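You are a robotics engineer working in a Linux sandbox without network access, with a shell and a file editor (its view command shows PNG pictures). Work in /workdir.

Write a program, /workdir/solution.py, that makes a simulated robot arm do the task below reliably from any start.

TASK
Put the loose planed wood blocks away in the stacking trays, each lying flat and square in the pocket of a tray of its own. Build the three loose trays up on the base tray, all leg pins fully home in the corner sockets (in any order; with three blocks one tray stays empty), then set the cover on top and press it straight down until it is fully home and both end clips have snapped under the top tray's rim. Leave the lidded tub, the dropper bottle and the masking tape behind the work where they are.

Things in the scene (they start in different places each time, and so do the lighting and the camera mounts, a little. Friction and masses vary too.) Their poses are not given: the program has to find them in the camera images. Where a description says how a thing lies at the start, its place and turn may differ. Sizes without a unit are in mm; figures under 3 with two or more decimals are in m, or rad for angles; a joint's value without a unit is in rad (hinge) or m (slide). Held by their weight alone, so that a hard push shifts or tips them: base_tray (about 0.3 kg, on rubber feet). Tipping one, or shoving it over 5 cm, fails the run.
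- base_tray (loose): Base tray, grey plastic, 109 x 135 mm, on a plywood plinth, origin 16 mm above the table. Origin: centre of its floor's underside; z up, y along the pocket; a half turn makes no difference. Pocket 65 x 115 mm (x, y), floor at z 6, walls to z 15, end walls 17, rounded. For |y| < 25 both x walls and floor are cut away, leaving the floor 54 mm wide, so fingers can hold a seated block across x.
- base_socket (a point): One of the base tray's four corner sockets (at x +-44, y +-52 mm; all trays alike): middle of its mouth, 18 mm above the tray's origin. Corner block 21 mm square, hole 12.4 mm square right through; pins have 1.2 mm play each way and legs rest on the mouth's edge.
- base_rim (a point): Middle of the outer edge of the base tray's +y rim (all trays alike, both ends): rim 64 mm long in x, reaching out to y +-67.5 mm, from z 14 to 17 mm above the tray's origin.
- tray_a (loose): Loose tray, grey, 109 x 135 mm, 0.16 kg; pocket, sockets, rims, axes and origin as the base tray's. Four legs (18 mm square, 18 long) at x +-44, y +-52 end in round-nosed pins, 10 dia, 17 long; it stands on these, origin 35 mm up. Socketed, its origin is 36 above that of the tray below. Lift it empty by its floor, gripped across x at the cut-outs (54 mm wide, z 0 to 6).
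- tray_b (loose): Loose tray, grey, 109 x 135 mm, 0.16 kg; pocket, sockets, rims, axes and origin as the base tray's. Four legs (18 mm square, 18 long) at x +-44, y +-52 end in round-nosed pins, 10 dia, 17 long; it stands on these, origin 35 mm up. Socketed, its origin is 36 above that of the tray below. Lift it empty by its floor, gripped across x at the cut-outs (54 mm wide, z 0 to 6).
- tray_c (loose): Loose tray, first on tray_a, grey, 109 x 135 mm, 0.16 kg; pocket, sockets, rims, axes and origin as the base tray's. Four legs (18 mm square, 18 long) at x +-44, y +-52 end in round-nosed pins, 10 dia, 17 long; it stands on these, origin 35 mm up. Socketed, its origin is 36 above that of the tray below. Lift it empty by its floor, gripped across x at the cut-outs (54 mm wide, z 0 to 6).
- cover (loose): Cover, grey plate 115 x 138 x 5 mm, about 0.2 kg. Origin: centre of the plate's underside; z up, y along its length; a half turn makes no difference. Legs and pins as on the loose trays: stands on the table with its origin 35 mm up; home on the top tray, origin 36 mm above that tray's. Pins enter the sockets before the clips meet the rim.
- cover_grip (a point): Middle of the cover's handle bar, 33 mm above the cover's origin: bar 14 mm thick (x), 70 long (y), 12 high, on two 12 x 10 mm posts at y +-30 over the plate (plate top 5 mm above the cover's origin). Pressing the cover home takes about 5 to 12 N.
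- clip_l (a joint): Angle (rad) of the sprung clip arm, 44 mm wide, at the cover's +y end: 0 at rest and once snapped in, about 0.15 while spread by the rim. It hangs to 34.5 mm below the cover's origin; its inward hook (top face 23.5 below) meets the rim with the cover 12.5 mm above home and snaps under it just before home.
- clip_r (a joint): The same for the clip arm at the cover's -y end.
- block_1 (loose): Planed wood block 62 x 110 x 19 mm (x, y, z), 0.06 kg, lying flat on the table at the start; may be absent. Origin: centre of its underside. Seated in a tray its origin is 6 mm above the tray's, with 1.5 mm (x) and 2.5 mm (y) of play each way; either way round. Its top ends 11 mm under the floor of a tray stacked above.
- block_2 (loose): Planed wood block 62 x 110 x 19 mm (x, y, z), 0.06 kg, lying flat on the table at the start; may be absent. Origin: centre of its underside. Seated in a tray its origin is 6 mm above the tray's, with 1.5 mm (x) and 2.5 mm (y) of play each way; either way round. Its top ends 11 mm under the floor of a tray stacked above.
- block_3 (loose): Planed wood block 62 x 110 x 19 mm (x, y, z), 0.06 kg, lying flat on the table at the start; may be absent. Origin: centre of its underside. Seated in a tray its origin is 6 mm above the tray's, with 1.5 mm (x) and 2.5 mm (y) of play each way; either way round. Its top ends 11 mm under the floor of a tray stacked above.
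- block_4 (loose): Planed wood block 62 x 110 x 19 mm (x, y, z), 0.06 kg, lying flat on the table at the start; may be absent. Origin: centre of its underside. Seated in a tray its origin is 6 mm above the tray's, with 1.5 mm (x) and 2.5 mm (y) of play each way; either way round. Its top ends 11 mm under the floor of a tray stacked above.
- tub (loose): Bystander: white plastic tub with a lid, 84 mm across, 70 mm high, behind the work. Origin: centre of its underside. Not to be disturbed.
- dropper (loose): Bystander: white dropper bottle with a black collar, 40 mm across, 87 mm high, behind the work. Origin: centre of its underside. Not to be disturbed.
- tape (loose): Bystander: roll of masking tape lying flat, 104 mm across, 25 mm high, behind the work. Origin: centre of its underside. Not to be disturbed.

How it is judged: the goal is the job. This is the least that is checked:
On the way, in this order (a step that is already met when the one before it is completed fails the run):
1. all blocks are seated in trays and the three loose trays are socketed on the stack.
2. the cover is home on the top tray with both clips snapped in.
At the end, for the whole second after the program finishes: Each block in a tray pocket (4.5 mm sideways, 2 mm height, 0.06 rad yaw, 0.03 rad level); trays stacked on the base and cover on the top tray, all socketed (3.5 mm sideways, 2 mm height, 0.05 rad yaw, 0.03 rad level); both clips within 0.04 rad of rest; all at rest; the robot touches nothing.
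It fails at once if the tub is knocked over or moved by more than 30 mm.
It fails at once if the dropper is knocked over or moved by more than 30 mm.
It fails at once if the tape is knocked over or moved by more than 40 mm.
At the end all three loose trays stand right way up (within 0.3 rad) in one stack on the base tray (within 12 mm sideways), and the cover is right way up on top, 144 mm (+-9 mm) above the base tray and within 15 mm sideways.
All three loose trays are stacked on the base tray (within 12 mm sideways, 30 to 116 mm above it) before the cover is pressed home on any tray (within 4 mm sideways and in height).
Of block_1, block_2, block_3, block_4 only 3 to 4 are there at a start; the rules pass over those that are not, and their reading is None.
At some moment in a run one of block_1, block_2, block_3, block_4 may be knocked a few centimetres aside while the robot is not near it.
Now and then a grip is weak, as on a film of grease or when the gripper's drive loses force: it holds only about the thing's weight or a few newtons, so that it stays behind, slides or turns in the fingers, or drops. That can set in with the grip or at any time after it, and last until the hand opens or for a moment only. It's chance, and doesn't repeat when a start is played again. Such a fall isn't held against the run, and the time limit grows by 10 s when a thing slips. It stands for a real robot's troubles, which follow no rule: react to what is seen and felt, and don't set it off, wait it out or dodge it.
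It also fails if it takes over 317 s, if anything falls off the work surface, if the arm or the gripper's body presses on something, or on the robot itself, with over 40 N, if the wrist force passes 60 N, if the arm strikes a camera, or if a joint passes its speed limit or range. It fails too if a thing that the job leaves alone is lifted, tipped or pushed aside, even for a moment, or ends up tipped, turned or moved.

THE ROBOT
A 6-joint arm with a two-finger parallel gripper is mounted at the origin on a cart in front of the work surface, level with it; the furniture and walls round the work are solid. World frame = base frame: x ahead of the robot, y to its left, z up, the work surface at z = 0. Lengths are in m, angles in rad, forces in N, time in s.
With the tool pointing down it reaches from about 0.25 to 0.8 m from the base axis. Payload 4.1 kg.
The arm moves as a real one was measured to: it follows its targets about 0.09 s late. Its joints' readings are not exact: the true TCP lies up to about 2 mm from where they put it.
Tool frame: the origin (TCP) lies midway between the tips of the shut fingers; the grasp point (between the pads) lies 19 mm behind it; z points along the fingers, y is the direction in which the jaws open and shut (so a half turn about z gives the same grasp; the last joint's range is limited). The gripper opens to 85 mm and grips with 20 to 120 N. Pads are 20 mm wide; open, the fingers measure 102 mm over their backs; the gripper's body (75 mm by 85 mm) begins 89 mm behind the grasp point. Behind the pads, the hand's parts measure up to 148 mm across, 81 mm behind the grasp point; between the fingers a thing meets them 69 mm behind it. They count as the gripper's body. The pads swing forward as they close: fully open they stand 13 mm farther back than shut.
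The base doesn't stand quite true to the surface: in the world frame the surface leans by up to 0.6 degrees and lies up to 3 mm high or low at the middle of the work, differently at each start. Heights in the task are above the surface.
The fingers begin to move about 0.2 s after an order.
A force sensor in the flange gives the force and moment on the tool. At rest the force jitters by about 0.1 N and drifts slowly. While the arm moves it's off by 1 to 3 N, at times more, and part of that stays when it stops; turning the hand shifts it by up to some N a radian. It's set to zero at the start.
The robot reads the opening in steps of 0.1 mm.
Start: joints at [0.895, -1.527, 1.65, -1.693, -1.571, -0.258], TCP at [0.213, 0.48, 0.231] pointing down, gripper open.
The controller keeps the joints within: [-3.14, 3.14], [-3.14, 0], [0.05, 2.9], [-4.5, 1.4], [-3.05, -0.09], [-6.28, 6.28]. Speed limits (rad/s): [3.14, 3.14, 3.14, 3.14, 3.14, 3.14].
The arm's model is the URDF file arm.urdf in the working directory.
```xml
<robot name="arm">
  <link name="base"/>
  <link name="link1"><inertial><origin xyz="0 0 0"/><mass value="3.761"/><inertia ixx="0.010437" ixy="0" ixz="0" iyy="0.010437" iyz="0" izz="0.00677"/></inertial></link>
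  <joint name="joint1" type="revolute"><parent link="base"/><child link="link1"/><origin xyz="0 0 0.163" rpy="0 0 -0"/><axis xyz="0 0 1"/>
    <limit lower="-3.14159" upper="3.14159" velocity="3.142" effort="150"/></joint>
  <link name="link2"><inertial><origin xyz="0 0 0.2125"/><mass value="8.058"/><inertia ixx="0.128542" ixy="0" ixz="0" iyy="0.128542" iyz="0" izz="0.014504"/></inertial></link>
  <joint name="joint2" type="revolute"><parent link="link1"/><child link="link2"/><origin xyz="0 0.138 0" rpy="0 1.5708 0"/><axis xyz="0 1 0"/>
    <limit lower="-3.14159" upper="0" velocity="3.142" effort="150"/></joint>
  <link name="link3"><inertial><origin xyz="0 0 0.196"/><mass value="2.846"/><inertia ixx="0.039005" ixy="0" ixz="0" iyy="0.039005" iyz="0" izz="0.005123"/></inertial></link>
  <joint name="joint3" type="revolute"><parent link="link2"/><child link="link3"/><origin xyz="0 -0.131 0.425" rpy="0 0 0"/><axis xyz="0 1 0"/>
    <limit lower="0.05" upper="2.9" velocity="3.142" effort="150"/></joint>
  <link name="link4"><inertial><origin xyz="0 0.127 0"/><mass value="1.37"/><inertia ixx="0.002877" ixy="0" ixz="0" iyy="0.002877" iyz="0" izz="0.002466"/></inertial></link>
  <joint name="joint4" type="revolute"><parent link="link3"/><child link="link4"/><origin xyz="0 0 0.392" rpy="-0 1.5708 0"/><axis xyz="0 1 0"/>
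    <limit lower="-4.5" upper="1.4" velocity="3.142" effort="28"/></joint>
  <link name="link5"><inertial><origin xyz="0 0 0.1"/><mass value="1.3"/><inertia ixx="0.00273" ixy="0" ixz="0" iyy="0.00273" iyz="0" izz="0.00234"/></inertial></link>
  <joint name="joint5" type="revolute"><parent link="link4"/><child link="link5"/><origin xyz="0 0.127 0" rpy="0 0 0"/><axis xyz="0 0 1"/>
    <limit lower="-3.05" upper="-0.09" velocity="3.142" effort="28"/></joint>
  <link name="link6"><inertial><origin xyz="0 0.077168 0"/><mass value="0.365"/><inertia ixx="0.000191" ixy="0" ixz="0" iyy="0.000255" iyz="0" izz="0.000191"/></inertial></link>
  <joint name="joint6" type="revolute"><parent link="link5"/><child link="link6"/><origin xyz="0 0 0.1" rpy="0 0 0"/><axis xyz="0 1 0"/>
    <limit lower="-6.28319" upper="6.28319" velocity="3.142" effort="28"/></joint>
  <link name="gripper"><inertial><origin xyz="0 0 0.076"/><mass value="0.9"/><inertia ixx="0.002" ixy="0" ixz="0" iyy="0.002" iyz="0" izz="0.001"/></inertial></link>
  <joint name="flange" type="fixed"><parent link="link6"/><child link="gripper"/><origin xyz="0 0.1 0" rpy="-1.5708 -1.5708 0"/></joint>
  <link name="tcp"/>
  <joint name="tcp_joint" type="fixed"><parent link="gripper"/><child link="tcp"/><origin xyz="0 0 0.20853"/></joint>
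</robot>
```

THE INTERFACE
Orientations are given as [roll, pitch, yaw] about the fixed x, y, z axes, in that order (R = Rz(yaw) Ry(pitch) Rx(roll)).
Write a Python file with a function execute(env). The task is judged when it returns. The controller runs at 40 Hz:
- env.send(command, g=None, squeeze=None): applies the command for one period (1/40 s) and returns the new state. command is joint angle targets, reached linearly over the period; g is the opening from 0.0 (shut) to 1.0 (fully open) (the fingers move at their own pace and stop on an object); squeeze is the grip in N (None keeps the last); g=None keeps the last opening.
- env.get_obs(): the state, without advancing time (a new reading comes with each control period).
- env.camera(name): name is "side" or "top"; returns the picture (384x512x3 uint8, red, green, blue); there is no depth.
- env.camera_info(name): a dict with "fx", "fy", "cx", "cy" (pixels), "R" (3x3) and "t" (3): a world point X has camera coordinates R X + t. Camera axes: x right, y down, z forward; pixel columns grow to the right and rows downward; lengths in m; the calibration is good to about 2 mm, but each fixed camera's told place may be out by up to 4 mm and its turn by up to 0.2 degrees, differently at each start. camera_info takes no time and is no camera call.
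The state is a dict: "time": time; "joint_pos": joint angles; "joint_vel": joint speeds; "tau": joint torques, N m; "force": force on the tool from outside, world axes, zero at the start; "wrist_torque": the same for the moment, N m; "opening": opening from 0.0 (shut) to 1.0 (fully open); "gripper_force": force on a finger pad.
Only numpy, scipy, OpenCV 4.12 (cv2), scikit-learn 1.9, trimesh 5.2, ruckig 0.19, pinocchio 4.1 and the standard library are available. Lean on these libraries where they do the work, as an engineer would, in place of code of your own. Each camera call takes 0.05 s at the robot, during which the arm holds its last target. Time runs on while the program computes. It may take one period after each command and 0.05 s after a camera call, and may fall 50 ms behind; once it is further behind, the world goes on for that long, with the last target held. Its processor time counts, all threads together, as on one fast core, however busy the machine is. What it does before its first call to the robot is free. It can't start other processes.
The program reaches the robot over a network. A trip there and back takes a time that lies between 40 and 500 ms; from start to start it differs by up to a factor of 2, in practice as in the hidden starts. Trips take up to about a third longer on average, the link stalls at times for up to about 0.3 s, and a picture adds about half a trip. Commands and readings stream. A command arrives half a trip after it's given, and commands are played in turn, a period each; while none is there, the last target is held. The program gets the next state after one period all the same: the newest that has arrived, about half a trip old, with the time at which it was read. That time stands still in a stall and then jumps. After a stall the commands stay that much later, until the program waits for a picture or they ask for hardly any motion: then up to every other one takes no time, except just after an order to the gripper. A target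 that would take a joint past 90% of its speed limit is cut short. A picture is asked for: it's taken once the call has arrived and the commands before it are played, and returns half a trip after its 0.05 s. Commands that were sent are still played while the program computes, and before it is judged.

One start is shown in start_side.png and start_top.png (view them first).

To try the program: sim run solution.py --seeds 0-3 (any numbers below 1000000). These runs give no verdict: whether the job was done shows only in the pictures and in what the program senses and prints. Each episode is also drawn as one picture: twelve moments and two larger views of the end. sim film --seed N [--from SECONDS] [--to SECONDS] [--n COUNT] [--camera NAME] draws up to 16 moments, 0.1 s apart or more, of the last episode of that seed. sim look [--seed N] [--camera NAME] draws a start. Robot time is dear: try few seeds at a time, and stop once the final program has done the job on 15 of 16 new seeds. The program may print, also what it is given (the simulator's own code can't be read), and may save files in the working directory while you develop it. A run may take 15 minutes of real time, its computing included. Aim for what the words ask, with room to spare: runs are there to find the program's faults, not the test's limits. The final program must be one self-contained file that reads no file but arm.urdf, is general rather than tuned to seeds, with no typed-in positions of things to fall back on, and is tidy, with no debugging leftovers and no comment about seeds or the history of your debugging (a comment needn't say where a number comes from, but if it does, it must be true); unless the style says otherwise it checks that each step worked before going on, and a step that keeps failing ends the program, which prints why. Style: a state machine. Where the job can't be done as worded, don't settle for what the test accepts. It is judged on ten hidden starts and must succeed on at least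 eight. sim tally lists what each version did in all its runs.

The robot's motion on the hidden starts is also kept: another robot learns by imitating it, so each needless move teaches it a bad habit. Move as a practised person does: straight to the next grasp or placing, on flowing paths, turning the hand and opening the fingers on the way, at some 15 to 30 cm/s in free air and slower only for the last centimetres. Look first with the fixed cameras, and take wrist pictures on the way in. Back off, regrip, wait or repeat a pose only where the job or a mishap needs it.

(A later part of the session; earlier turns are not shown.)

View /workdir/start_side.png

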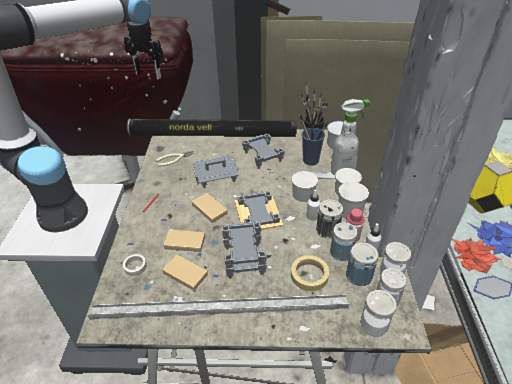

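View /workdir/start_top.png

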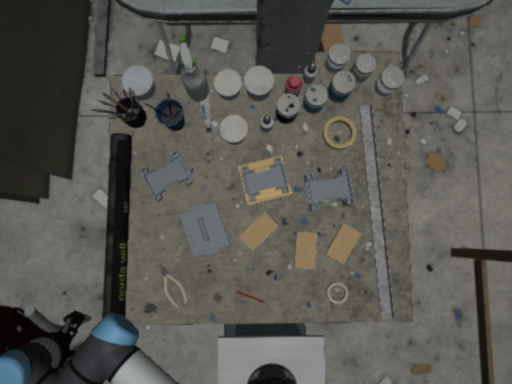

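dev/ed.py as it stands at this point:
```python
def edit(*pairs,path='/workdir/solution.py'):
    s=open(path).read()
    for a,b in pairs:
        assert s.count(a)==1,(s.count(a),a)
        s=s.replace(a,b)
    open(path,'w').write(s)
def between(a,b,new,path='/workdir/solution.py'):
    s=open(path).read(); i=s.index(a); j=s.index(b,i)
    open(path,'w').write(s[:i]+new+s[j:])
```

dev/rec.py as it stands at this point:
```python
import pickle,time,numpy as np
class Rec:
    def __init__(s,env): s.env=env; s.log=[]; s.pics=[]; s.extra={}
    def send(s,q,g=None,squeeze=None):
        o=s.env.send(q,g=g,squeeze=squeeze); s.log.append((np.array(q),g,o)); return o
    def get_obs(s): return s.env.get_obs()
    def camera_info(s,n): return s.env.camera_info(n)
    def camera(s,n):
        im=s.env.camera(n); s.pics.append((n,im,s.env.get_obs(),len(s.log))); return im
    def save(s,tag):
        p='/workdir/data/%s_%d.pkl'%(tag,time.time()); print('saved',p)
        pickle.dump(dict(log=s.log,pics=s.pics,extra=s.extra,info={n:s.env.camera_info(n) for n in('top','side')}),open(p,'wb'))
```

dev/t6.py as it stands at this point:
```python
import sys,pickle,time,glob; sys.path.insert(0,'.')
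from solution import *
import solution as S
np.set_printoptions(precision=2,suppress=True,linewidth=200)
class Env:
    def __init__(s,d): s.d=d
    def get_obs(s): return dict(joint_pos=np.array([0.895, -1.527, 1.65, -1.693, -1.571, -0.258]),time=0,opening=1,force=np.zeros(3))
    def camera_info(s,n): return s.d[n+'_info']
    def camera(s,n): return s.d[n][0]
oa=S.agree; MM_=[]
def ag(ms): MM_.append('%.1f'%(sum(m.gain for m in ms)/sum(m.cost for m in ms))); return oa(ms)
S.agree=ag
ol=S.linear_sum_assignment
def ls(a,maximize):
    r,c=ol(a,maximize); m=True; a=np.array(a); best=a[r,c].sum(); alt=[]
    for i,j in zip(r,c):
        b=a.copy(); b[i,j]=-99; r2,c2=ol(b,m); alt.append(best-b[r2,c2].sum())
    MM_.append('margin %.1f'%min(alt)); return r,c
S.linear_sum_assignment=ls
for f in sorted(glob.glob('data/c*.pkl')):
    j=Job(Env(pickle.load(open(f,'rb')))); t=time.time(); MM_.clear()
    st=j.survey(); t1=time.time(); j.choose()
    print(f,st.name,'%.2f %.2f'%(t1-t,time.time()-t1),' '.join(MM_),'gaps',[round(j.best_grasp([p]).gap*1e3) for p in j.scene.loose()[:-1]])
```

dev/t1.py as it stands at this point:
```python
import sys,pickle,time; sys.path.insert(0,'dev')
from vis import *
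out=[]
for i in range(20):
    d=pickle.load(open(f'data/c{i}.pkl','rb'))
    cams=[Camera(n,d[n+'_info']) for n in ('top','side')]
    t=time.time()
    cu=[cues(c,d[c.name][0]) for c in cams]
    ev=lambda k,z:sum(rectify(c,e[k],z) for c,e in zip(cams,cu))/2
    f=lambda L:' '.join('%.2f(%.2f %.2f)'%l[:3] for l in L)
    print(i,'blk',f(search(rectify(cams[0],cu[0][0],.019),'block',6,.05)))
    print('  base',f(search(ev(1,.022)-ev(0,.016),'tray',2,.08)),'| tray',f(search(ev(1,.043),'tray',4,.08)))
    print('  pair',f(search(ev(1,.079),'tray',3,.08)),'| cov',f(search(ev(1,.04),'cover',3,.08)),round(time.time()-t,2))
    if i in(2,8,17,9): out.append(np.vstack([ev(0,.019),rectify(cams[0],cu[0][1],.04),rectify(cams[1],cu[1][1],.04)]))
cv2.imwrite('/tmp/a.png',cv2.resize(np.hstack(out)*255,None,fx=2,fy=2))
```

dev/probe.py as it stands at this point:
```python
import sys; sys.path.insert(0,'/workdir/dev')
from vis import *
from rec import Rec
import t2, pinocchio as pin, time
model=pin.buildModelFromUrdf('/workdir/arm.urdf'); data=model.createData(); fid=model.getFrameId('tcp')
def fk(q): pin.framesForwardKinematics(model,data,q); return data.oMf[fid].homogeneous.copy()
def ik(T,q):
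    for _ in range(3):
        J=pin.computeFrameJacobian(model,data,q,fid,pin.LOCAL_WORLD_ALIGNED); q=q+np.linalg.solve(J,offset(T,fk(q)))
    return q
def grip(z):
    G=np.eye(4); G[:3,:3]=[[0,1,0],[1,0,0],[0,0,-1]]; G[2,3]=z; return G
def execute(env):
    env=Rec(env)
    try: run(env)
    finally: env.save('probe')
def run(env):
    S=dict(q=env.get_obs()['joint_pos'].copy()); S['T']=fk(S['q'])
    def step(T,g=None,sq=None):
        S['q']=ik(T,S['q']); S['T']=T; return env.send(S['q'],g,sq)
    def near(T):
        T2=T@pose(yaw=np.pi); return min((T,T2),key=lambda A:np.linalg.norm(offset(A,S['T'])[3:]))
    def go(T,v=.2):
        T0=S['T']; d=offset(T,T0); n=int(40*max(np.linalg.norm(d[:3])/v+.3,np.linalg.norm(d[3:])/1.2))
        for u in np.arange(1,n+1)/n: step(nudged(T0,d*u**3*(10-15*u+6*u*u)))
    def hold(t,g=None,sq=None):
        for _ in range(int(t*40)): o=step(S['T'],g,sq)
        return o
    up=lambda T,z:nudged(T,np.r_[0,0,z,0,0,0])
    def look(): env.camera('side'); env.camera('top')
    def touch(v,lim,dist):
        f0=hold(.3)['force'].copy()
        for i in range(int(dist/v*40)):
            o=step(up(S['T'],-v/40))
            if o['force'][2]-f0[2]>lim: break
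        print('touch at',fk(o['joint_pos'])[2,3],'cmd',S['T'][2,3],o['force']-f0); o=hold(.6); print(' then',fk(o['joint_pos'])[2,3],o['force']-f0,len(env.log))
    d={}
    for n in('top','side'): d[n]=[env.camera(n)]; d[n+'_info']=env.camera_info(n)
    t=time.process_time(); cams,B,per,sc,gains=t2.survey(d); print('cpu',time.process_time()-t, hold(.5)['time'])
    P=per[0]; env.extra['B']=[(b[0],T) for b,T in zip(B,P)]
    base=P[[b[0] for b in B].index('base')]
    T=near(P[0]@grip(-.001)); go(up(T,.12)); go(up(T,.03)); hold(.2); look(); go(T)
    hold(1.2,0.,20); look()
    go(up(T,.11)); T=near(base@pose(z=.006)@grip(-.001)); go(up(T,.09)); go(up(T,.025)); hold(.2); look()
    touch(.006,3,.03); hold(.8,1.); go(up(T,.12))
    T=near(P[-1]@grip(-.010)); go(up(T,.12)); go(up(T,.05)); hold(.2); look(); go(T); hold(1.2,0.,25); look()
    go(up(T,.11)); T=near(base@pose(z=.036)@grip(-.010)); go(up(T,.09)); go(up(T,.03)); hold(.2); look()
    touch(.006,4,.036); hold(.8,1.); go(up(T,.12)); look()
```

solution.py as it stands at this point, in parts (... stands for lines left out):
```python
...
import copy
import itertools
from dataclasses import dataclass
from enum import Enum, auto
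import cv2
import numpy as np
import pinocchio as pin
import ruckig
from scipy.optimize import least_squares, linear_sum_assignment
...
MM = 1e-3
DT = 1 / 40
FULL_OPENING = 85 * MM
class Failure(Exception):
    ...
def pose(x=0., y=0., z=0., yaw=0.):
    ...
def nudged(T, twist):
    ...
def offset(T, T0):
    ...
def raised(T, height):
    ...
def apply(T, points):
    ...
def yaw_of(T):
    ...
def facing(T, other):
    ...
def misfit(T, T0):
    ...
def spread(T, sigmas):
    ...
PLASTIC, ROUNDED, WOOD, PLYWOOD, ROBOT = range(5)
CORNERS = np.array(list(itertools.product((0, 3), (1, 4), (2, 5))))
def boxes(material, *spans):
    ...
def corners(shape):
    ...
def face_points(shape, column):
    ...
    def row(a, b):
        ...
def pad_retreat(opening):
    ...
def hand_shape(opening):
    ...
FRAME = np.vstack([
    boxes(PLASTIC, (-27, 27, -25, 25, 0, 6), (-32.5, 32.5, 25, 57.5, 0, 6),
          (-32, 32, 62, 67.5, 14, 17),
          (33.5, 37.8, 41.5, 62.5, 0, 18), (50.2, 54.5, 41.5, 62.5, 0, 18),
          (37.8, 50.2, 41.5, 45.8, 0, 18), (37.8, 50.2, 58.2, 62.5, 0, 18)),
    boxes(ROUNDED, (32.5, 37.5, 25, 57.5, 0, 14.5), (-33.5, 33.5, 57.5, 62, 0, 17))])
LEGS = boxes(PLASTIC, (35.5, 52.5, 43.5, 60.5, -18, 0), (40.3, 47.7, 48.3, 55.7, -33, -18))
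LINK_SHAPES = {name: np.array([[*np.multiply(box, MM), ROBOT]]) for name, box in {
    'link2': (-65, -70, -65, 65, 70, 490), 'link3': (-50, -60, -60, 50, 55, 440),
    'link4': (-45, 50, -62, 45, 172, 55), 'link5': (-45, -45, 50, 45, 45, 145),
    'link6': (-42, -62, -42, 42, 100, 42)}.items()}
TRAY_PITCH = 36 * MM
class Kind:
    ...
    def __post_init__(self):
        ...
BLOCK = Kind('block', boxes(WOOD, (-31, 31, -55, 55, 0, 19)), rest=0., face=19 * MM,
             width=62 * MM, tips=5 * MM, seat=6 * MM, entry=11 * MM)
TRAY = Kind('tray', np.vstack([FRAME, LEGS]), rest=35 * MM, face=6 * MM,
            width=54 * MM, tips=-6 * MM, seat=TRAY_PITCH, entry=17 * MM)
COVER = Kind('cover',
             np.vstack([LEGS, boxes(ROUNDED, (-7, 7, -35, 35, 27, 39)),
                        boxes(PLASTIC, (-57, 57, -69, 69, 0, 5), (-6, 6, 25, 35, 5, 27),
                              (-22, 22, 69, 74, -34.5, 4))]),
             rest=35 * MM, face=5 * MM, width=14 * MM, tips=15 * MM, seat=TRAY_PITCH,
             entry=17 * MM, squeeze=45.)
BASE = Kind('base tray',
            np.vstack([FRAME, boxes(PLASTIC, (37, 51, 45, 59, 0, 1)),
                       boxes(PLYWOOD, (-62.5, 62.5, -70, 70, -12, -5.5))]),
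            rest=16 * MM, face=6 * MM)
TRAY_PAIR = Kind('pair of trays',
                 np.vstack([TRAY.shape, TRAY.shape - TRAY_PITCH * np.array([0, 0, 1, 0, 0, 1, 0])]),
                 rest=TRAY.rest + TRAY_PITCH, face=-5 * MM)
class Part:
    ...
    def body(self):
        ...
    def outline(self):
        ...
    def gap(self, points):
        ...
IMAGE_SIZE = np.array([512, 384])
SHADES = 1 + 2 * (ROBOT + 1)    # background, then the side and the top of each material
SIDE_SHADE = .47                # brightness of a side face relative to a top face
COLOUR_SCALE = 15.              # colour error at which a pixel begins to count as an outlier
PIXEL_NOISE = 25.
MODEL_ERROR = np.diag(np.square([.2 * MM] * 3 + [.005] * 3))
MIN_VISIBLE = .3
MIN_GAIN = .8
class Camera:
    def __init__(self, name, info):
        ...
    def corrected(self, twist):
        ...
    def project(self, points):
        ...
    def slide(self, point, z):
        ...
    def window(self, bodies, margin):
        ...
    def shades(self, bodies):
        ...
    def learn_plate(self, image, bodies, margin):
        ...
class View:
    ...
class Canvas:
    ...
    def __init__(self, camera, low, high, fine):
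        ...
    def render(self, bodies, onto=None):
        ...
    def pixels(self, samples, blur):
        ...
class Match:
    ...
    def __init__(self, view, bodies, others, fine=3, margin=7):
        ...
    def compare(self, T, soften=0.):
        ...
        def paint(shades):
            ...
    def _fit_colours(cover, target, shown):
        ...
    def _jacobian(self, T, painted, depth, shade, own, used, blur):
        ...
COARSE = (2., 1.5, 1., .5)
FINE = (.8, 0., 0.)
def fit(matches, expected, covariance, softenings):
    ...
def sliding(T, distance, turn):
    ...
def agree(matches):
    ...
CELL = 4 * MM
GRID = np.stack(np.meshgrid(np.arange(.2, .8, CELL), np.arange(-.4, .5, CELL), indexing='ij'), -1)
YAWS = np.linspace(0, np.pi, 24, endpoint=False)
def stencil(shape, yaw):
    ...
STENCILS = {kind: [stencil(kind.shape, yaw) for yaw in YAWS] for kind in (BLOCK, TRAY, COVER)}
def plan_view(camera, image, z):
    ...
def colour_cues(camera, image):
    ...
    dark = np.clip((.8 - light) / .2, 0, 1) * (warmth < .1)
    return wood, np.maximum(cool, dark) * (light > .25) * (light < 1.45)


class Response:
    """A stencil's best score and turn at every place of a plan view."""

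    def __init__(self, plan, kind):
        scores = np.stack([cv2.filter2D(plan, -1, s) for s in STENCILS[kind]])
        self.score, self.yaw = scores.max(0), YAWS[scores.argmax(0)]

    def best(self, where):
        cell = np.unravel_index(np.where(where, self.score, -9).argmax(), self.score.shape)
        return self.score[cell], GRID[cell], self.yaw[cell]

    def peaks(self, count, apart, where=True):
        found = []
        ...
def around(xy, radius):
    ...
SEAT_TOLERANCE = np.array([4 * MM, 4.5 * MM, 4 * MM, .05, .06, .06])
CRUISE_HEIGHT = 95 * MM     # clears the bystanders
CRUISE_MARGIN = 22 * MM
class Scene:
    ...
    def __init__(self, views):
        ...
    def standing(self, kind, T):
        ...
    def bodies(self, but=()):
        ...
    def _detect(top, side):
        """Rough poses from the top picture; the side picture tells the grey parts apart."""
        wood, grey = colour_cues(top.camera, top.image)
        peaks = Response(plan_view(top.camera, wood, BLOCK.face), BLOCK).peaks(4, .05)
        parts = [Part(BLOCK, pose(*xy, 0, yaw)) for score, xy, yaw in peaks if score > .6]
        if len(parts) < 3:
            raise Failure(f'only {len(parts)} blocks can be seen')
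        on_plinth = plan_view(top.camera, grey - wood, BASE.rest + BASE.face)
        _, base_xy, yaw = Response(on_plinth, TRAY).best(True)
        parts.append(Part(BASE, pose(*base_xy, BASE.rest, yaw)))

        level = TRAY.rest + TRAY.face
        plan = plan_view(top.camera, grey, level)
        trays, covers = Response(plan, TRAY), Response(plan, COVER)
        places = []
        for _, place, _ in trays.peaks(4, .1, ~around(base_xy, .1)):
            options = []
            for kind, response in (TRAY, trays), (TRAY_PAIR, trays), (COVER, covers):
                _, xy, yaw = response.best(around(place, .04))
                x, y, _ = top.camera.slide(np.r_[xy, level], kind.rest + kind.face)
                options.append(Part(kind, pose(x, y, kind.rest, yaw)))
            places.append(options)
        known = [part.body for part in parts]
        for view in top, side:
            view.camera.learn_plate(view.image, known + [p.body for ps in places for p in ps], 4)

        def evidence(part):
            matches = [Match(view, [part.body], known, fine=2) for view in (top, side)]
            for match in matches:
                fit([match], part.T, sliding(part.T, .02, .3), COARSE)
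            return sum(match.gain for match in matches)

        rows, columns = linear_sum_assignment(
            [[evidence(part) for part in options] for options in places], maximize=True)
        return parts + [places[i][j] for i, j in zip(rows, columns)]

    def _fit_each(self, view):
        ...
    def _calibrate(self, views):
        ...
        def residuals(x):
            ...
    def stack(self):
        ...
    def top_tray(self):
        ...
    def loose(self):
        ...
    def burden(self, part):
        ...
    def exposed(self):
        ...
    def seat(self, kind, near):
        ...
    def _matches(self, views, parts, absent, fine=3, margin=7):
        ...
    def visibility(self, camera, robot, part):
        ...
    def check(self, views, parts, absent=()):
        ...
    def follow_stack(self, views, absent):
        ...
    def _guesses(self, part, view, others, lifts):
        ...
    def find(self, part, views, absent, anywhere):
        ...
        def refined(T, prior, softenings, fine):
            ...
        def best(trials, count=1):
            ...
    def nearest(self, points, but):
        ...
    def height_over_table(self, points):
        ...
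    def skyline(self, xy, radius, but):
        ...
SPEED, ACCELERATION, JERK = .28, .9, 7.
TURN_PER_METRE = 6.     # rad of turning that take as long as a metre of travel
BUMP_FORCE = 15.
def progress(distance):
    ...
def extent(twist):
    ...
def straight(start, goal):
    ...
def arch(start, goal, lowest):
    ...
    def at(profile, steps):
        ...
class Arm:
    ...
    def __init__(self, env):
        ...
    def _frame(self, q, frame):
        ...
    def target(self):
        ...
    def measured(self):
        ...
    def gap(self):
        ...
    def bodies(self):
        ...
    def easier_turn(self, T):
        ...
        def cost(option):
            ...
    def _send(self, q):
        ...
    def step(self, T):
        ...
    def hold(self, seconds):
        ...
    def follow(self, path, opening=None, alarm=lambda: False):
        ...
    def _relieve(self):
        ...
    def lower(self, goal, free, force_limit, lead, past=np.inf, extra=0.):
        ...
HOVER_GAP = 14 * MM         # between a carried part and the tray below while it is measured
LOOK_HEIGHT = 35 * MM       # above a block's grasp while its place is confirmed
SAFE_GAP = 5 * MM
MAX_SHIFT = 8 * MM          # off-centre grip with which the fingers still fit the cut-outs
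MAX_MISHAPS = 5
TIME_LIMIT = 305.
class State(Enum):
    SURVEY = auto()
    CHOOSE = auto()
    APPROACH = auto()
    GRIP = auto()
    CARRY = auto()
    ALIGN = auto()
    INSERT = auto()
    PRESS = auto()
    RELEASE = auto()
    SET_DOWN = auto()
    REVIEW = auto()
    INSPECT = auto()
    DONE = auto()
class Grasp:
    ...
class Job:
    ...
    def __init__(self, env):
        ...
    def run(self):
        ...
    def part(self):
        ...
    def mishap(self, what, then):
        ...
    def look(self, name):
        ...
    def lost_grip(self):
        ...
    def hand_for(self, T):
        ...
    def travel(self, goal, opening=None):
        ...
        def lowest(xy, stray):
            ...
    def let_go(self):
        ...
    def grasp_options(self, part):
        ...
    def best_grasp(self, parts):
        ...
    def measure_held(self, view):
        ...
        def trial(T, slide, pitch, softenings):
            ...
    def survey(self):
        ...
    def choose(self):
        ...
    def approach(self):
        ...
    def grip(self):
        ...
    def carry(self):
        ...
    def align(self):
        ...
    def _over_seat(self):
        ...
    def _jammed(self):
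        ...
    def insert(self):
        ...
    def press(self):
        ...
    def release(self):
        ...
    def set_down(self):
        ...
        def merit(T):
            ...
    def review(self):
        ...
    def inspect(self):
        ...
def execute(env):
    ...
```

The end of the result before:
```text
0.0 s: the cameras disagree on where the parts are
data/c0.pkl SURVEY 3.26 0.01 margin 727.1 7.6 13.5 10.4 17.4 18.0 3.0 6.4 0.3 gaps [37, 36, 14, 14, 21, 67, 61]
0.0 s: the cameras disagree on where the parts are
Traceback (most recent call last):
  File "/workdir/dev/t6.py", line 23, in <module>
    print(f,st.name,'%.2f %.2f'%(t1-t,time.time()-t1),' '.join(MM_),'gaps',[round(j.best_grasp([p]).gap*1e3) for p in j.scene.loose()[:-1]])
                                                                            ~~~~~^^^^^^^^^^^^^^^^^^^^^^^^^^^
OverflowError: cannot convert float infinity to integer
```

```bash
cd /workdir; cat > dev/t8.py <<'E'
exec(open('dev/t6.py').read().split('for f in sorted')[0])
rows=[]
for i in (0,1,12):
    j=Job(Env(pickle.load(open(f'data/c{i}.pkl','rb')))); j.survey()
    for n in('top','side'):
        v=j.look(n); cv=Canvas(v.camera,np.array([120,110]),np.array([390,300]),3); sh=cv.render(j.scene.bodies())[1]
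        t=cv2.resize(v.image[cv.crop][...,::-1],None,fx=3,fy=3,interpolation=cv2.INTER_CUBIC)
        t[cv2.Canny((sh>0).astype(np.uint8)*255,50,100)>0]=(0,0,255); rows.append(t)
        for p in j.scene.parts[-4:]:
            m=Match(v,[p.body],j.scene.bodies([p])); m.compare(p.T); print(i,n,p.kind.name,p.T[:3,3],round(m.visible,2),round(m.cost),round(m.gain))
cv2.imwrite('/tmp/a.png',np.vstack([np.hstack(rows[i:i+2]) for i in(0,2,4)]))
E
OMP_NUM_THREADS=1 python dev/t8.py
```

View /tmp/a.png

```text
0.0 s: the cameras disagree on where the parts are
0 top tray [0.43 0.28 0.07] 1.0 80 227
0 top tray [ 0.63 -0.13  0.03] 1.0 154 557
0 top cover [0.56 0.47 0.03] 1.0 3431 -82
0 top tray [0.43 0.28 0.03] 0.07 33 79
0 side tray [0.43 0.28 0.07] 0.97 260 802
0 side tray [ 0.63 -0.13  0.03] 1.0 274 2162
0 side cover [0.56 0.47 0.03] 1.0 613 1175
0 side tray [0.43 0.28 0.03] 0.49 80 581
0.0 s: the cameras disagree on where the parts are
1 top tray [0.67 0.24 0.07] 1.0 87 252
1 top tray [0.71 0.5  0.04] 0.99 1200 175
1 top cover [0.58 0.48 0.04] 0.95 3364 274
1 top tray [0.67 0.24 0.04] 0.09 52 125
1 side tray [0.67 0.24 0.07] 0.97 334 1076
1 side tray [0.71 0.5  0.04] 0.98 575 116
1 side cover [0.58 0.48 0.04] 0.94 670 950
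1 side tray [0.67 0.24 0.04] 0.49 121 798
0.0 s: the cameras disagree on where the parts are
12 top cover [0.67 0.24 0.04] 1.0 396 145
12 top tray [0.49 0.27 0.07] 1.0 88 232
12 top tray [0.24 0.46 0.04] 0.51 629 676
12 top tray [0.49 0.27 0.04] 0.07 41 44
12 side cover [0.67 0.24 0.04] 1.0 1010 285
12 side tray [0.49 0.27 0.07] 0.97 304 967
12 side tray [0.24 0.46 0.04] 1.0 633 119
12 side tray [0.49 0.27 0.04] 0.48 131 605
```

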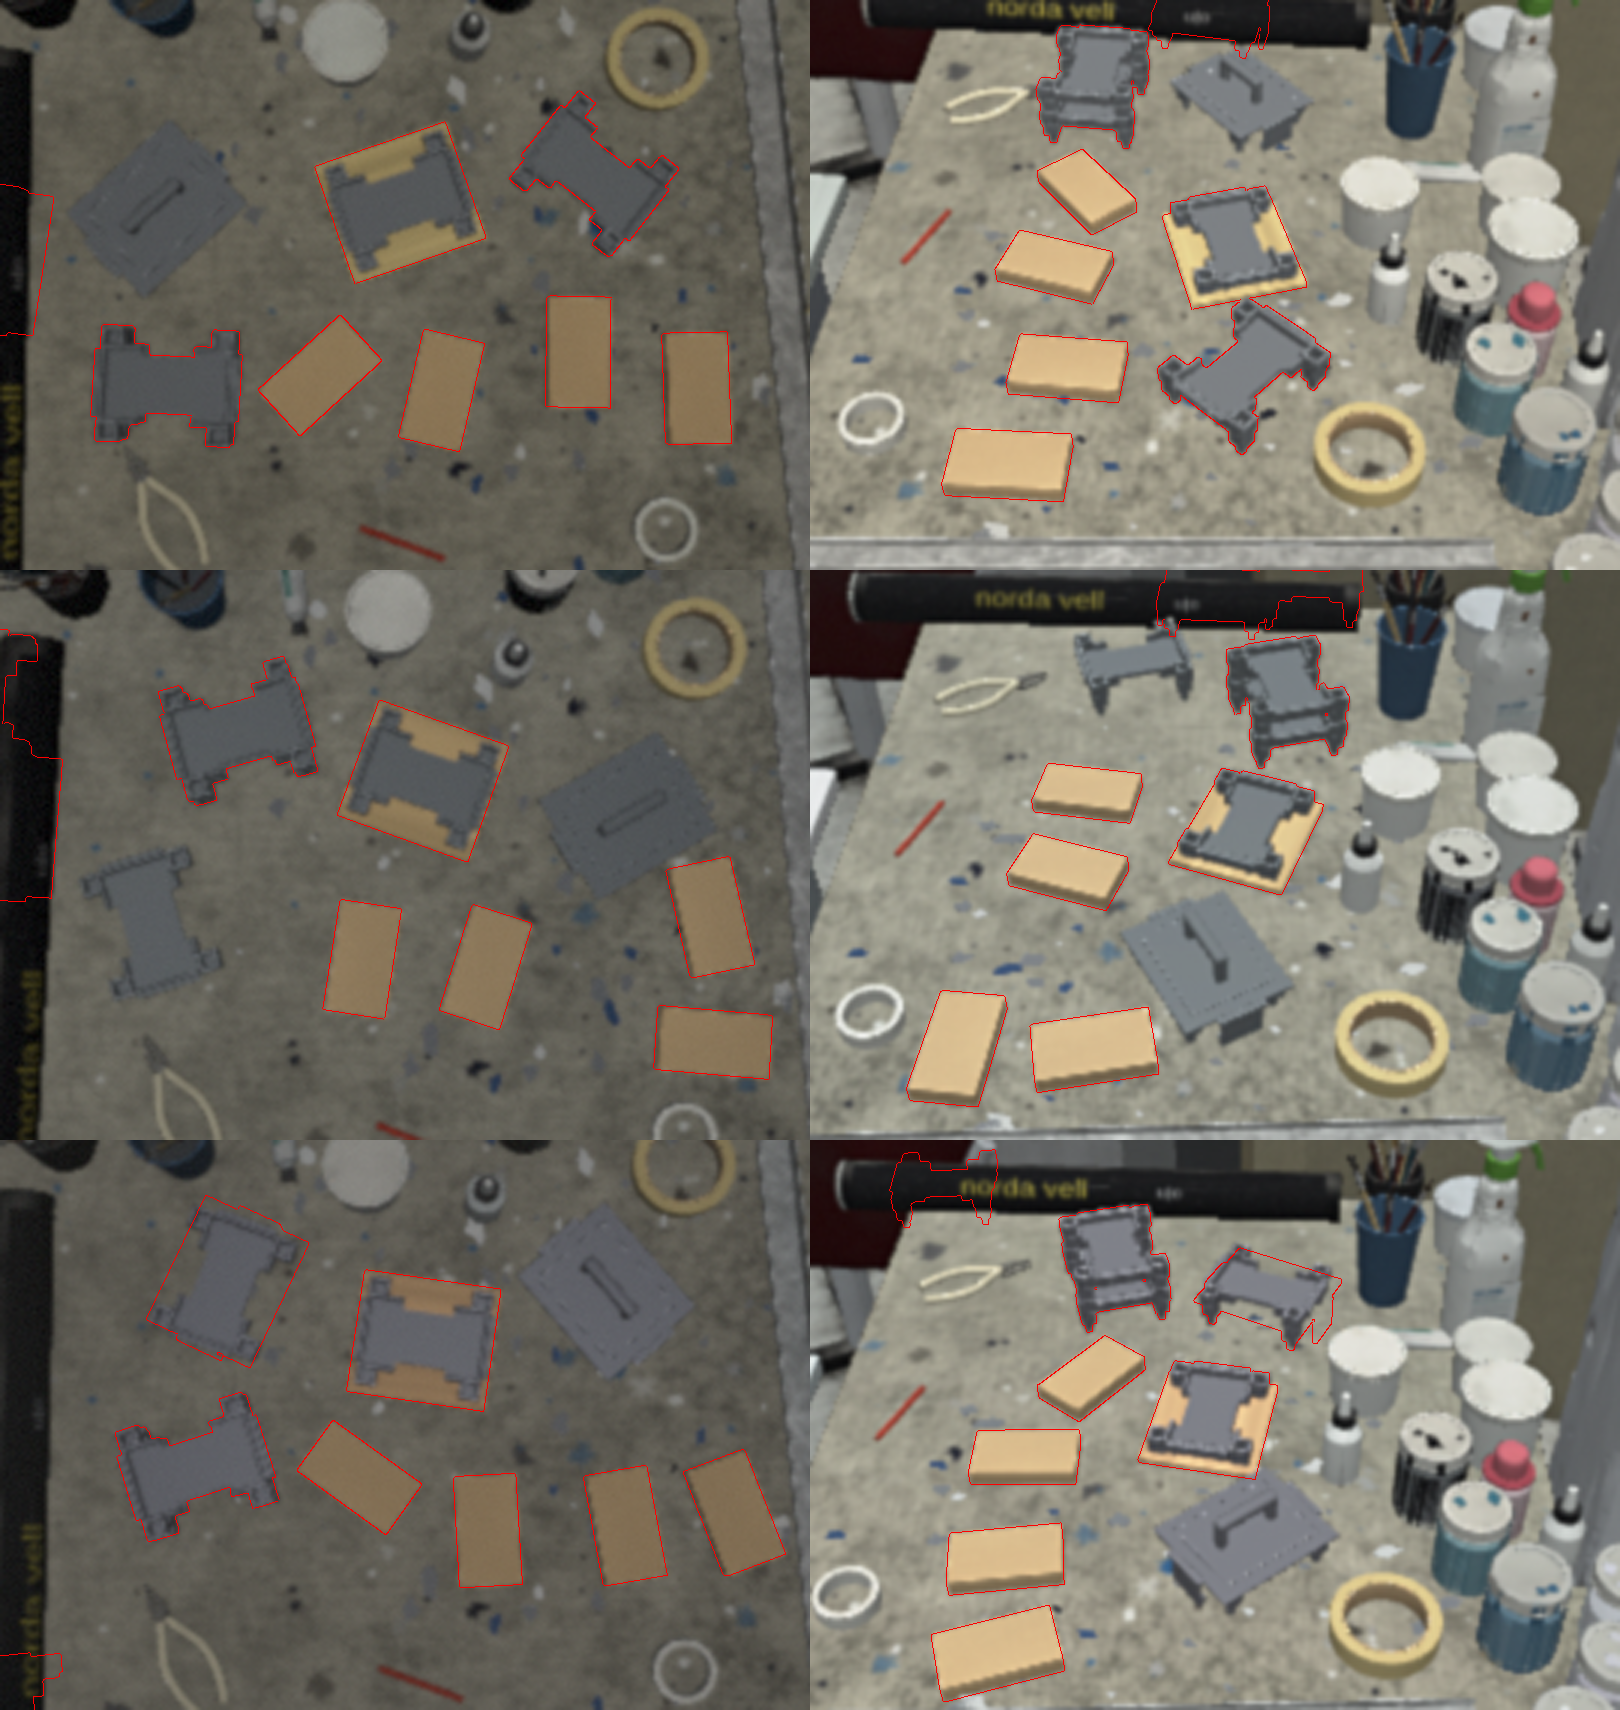

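```bash
cd /workdir; python - <<'E'
import sys; sys.path.insert(0,'dev')
from ed import *
edit(("""    def __init__(self, plan, kind):
        scores = np.stack([cv2.filter2D(plan, -1, s) for s in STENCILS[kind]])
        self.score, self.yaw = scores.max(0), YAWS[scores.argmax(0)]
""","""    def __init__(self, plan, kind):
        scores = np.stack([cv2.filter2D(plan, -1, s, borderType=cv2.BORDER_REPLICATE)
                           for s in STENCILS[kind]])
        self.score, self.yaw = scores.max(0), YAWS[scores.argmax(0)]
"""),
("""        places = []
        for _, place, _ in trays.peaks(4, .1, ~around(base_xy, .1)):
""","""        free = ~around(base_xy, .1)
        peaks = covers.peaks(1, .1, free)
        peaks += trays.peaks(3, .1, free & ~around(peaks[0][1], .1))
        places = []
        for _, place, _ in peaks:
"""))
edit(("round(j.best_grasp([p]).gap*1e3)","round(max(j.best_grasp([p]).gap,-1)*1e3)"),("oa=S.agree","op=S.Response.peaks\ndef pk(s,*a):\n    r=op(s,*a); MM_.append('['+' '.join('%.2f'%x[0] for x in r)+']'); return r\nS.Response.peaks=pk\noa=S.agree"),path='dev/t6.py')
E
OMP_NUM_THREADS=1 python dev/t6.py
```

```text
data/c0.pkl CHOOSE 3.49 0.02 [1.00 0.97 0.96 0.95] [0.85] [0.81 0.80 0.49] margin 1279.5 7.7 13.5 10.4 17.6 17.7 5.1 2.9 6.4 gaps [37, 36, 14, 14, 61, 21, 67]
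data/c1.pkl CHOOSE 3.55 0.02 [0.96 0.96 0.95 0.94] [0.81] [0.90 0.77 0.49] margin 230.5 9.3 17.2 19.3 14.8 11.9 8.5 4.0 3.1 gaps [15, 36, 39, 38, 34, 69, 21]
data/c10.pkl CHOOSE 3.33 0.02 [0.95 0.95 0.95 0.93] [0.88] [0.81 0.79 0.49] margin 704.4 7.4 14.6 12.3 15.1 15.6 3.2 4.9 4.1 gaps [59, 61, 9, 47, 82, 56, 21]
data/c11.pkl CHOOSE 3.41 0.02 [0.97 0.97 0.92 0.44] [0.92] [0.94 0.70 0.50] margin 533.5 10.2 13.1 10.9 20.4 13.9 4.7 6.3 gaps [36, 45, 58, 52, 45, 21]
data/c12.pkl CHOOSE 3.54 0.02 [0.99 0.94 0.94 0.93] [0.80] [0.85 0.75 0.48] margin 801.5 7.6 16.9 26.2 18.1 11.3 6.5 7.9 3.3 gaps [34, 22, 24, 27, 71, 55, 21]
data/c13.pkl CHOOSE 2.98 0.02 [0.97 0.95 0.94 0.44] [0.82] [0.76 0.75 0.49] margin 1176.1 8.8 16.6 21.6 20.5 3.5 2.2 8.1 gaps [44, 28, 25, 39, 21, 23]
data/c14.pkl CHOOSE 3.66 0.01 [0.96 0.95 0.94 0.93] [0.89] [0.83 0.70 0.50] margin 754.3 6.5 9.5 12.6 10.4 11.0 3.9 6.6 2.6 gaps [15, 26, 31, 20, 79, 52, 21]
data/c15.pkl CHOOSE 3.55 0.02 [0.96 0.95 0.93 0.42] [0.80] [0.91 0.67 0.47] margin 1377.5 8.3 16.2 18.4 13.9 7.4 5.5 3.8 gaps [96, 65, 43, 88, 51, 21]
data/c16.pkl CHOOSE 3.06 0.03 [0.98 0.96 0.94 0.43] [0.85] [0.79 0.76 0.49] margin 1364.5 5.6 14.3 11.8 14.7 4.7 3.7 4.9 gaps [28, 45, 5, 64, 21, 87]
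data/c17.pkl CHOOSE 3.16 0.02 [0.98 0.97 0.95 0.94] [0.91] [0.93 0.77 0.63] margin 449.2 5.9 13.7 16.4 25.4 15.1 3.3 4.2 1.4 gaps [14, 14, 40, 17, 93, 21, 46]
data/c18.pkl CHOOSE 3.22 0.02 [0.98 0.97 0.95 0.94] [0.90] [0.96 0.65 0.48] margin 1797.8 7.3 12.4 14.0 20.1 14.6 5.3 3.9 3.8 gaps [6, 9, 38, 26, 64, 56, 21]
data/c19.pkl CHOOSE 3.41 0.02 [0.96 0.95 0.94 0.94] [0.85] [0.94 0.83 0.48] margin 885.4 6.4 12.4 21.6 13.4 12.8 7.6 7.0 2.7 gaps [26, 21, 29, 15, 64, 66, 21]
data/c2.pkl CHOOSE 3.18 0.02 [0.97 0.94 0.94 0.47] [0.89] [0.87 0.82 0.49] margin 957.5 6.6 15.6 17.5 18.8 3.6 4.9 4.5 gaps [15, 38, 19, 34, 39, 21]
data/c3.pkl CHOOSE 3.50 0.02 [0.99 0.96 0.95 0.43] [0.91] [0.88 0.72 0.48] margin 1471.3 4.9 15.1 12.3 15.9 5.5 6.5 3.2 gaps [55, 45, 39, 64, 67, 21]
data/c4.pkl CHOOSE 3.41 0.36 [0.99 0.98 0.95 0.92] [0.87] [0.84 0.78 0.50] margin 915.8 6.1 14.4 14.8 19.3 14.9 5.7 5.2 3.8 gaps [7, 6, 2, 16, 37, 63, 21]
data/c5.pkl CHOOSE 3.09 0.02 [0.95 0.95 0.93 0.44] [0.91] [0.95 0.68 0.48] margin 926.7 6.5 14.6 13.2 14.5 8.7 7.2 3.6 gaps [7, 53, 22, 64, 60, 21]
data/c6.pkl CHOOSE 3.15 0.02 [0.95 0.94 0.94 0.39] [0.85] [0.82 0.62 0.48] margin 1704.2 6.6 19.0 18.0 17.4 5.7 8.4 5.1 gaps [38, 3, 27, 62, 53, 21]
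data/c7.pkl CHOOSE 3.33 0.02 [0.96 0.95 0.95 0.94] [0.84] [0.85 0.70 0.48] margin 1880.4 8.3 17.5 14.4 17.1 15.6 4.9 4.7 3.4 gaps [19, 21, 16, 36, 81, 54, 21]
data/c8.pkl CHOOSE 3.67 0.02 [0.96 0.96 0.94 0.94] [0.95] [0.92 0.74 0.32] margin 1105.9 4.2 13.4 17.6 20.5 14.0 6.7 4.1 5.0 gaps [25, 11, 31, 23, 51, 24, 21]
data/c9.pkl CHOOSE 3.27 0.02 [0.96 0.94 0.94 0.44] [0.83] [0.88 0.78 0.48] margin 1462.3 7.2 21.3 16.6 14.1 6.5 8.4 2.6 gaps [39, 40, 59, 80, 43, 21]
```

```bash
cd /workdir; python - <<'E'
import sys; sys.path.insert(0,'dev')
from ed import *
edit(("""        peaks += trays.peaks(3, .1, free & ~around(peaks[0][1], .1))
""","""        peaks += trays.peaks(5, .1, free & ~around(peaks[0][1], .1))
        peaks = peaks[:3] + [peak for peak in peaks[3:] if peak[0] > .8 * peaks[2][0]]
"""))
E
cat > dev/dbg.py <<'E'
import sys,time,traceback; sys.path[:0]=['/workdir','/workdir/dev']
import numpy as np, solution as S
from rec import Rec
np.set_printoptions(precision=1,suppress=True,linewidth=200)
OUT=[]
def note(s): OUT.append(s)
def signed(T,T0): return S.offset(np.linalg.inv(T0)@S.facing(T,T0),np.eye(4))*1e3
oa=S.agree
def ag(ms):
    if ms: note('%s%.1f'%(''.join(m.canvas.camera.name[0] for m in ms),sum(m.gain for m in ms)/(1e-9+sum(m.cost for m in ms))))
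    return oa(ms)
S.agree=ag
om=S.Job.measure_held
def mh(s,v):
    e=s.arm.target@s.in_hand; T=om(s,v)
    if T is not None: note('held%s bias%s'%(signed(T,e),s.arm.bias[:2]*1e3))
    return T
S.Job.measure_held=mh
ol=S.Arm.lower
def lo(s,goal,*a,**k):
    n=len(s.env.log); f0=s.state['force'].copy(); r=ol(s,goal,*a,**k)
    F=np.array([l[2]['force']-f0 for l in s.env.log[n:]]); s.env.f0=(f0,len(s.env.log))
    note('short=%s Fmax%s'%(r if r is None else round(r*1e3,1),F[abs(F).argmax(0),range(3)])); return r
S.Arm.lower=lo
og=S.Job.let_go
def lg(s):
    og(s)
    if hasattr(s.env,'f0'): note('seatF %.1f'%max(l[2]['force'][2]-s.env.f0[0][2] for l in s.env.log[s.env.f0[1]:]))
S.Job.let_go=lg
oc=S.Scene.check
def ck(s,views,parts,*a):
    B=[p.T for p in parts]; r=oc(s,views,parts,*a)
    for p,b in zip(parts,B):
        d=signed(p.T,b)
        if abs(d[:2]).max()>1 or abs(d[5])>15: note('<%s %s>'%(p.kind.name[:2],d[[0,1,5]]))
    return r
S.Scene.check=ck
QUIET=('choose','carry')
def execute(env,hook=None,tag='run'):
    env=Rec(env); job=S.Job(env); state=S.State.SURVEY
    try:
        while state is not S.State.DONE:
            if hook: hook(job,state)
            t=time.process_time(); n=state.name.lower(); env.extra.setdefault('states',[]).append((n,len(env.log),len(env.pics)))
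            if n=='review': 
                import copy; env.extra.setdefault('rev',[]).append((copy.deepcopy(job.scene),job.scene.parts.index(job.part),len(env.pics),job.arm.bias.copy()))
            state=getattr(job,n)()
            if n=='choose' and job.grasp: print('--',job.part.kind.name,job.part.T[:3,3]*1e3,'gap %.0f'%(job.grasp.gap*1e3),'' if job.to_stack else 'PARK')
            elif n not in QUIET or OUT: print('%5.1f %s %s'%(job.arm.state['time'],n,' '.join(OUT)), '%.1f'%(job.arm.gap*1e3) if n=='grip' else '')
            OUT.clear()
        print('DONE')
    except S.Failure as f: print('FAIL',f,OUT)
    except Exception: traceback.print_exc(file=sys.stdout)
    finally: env.save(tag)
E
sim run dev/dbg.py --seeds 0
```

```text
seed 0: stopped at 92.43 s: the force at the wrist passed 60 N (92.43 s, 7.75 s of it while the program computed)
  peaks (forces smoothed over 0.04 s; joint_speed as a share of its limit): {'wrist_N': 62.62, 'joint_speed': 0.57}
  printed:
      0.7 survey ts9.3 ts17.2 ts19.3 ts14.8 ts11.8 ts8.5 ts4.0 ts3.1 
    -- block [449.6 119.1   1.1] gap 36 
      5.5 approach s8.7 s13.9 s11.0 s10.6 s9.5 s11.1 s4.4 s3.3 
      6.2 grip  59.9
      8.7 align s33.3 held[-1.2 -1.  -0.   2.9  0.6 -0.9] bias[1.5 1.6] 
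     10.5 insert short=None Fmax[-0.5 -0.6 -0.7] 
     10.9 release seatF 3.8 
    -- tray [670.1 239.1  73.2] gap 21 
     13.0 approach  
     13.6 grip s5.2 s20.3 51.7
     15.9 align s21.9 held[ 0.3 -0.5 -0.   5.5  0.1 -1.9] bias[1.4 1.4] 
     17.9 insert short=None Fmax[-1.3 -0.9  0.8] 
     18.2 release seatF 8.2 
    -- block [443.1  -3.4   0.2] gap 62 
     21.4 approach s18.9 s16.9 s10.5 s11.1 s10.5 s4.2 s3.2 
     22.4 grip  59.9
     25.0 align s27.2 held[-0.4 -0.2 -0.   6.   0.5  1.9] bias[1.6 1.6] 
     26.9 insert short=None Fmax[ 0.9 -0.8  1. ] 
     27.4 release seatF 0.2 
    -- tray [670.3 239.5  37.2] gap 59 
     29.2 approach  
     30.3 grip s8.7 s28.6 51.5
     32.7 align s19.0 held[ 0.2 -0.8  0.   3.2  0.7  0.6] bias[1.4 1.5] 
     34.7 insert short=None Fmax[1. 1. 1.] 
     35.0 release seatF 2.1 
    -- block [ 493.8 -228.    -1.1] gap 38 
     38.5 approach s12.0 s15.9 s8.8 s6.1 s2.2 
     39.3 grip  59.7
     42.1 align s24.9 held[-0.6 -1.6 -0.  -5.8  0.2 -1.6] bias[1.5 2.1] 
     43.9 insert short=None Fmax[-1.   1.  -0.5] 
     44.3 release seatF 0.2 
    -- tray [484.3 326.4  37.5] gap 107 
     46.6 approach  
     47.3 grip s7.1 s26.1 51.7
     49.8 align s12.8 held[-0.1  1.1  0.   2.1 -1.8  4.9] bias[1.6 1.7] 
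     52.0 insert short=None Fmax[-0.6 -0.5 -1.2] 
     52.4 release seatF 5.2 
    -- block [ 369.3 -228.4   -1.3] gap 109 
     55.9 approach s7.4 s17.4 s5.9 
     56.6 grip  59.9
     59.4 align s17.4 held[ 0.2  1.3 -0.  13.1  0.5 -0.6] bias[1.8 1.8] 
     61.3 insert short=None Fmax[-0.8 -1.  -0.9] 
     61.6 release seatF 0.7 
    -- cover [ 592.5 -141.2   34.6] gap 70 
     63.7 approach  
     64.5 grip t1.8 t44.2 11.3
     67.2 align s11.0 held[ 0.2  0.2 -0.  15.3 -1.2 -1.9] bias[1.9 1.8] 
     70.9 press short=-0.1 Fmax[-9.  -0.9 31.9] 
     71.2 release seatF 33.4 
    -- cover [630.2  60.  160.9] gap 70 
    72.3 s: the cover is not home
     72.3 inspect s6.6 
     73.5 review seatF 33.4 s3.3 ts0.9 
    -- cover [623.6 225.2  37. ] gap 46 
     75.2 approach  
    76.2 s: the stacked block is out of place
     76.2 grip s0.6 s0.3 0.0
     78.0 review seatF 33.4 ts3.3 s0.8 s1.7 ts1.4 
    -- block [493.4 329.    2.5] gap 39 
    80.6 s: a tray is out of place
     80.6 approach s0.3 s1.8 s1.4 <co [ -1.4   1.5 -19.6]> 
     85.7 review seatF 33.4 ts2.2 ts0.6 ts0.9 <co [ -0.2   0.7 -26.8]> s1.7 ts0.6 ts2.2 ts0.6 ts0.9 ts2.6 ts0.9 
    -- tray [632.8  46.8 137.4] gap 18 
    saved /workdir/data/run_1799216987.pkl
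seed 0 drawn, picture: /workdir/pics/film_23_0.png
1 run
```

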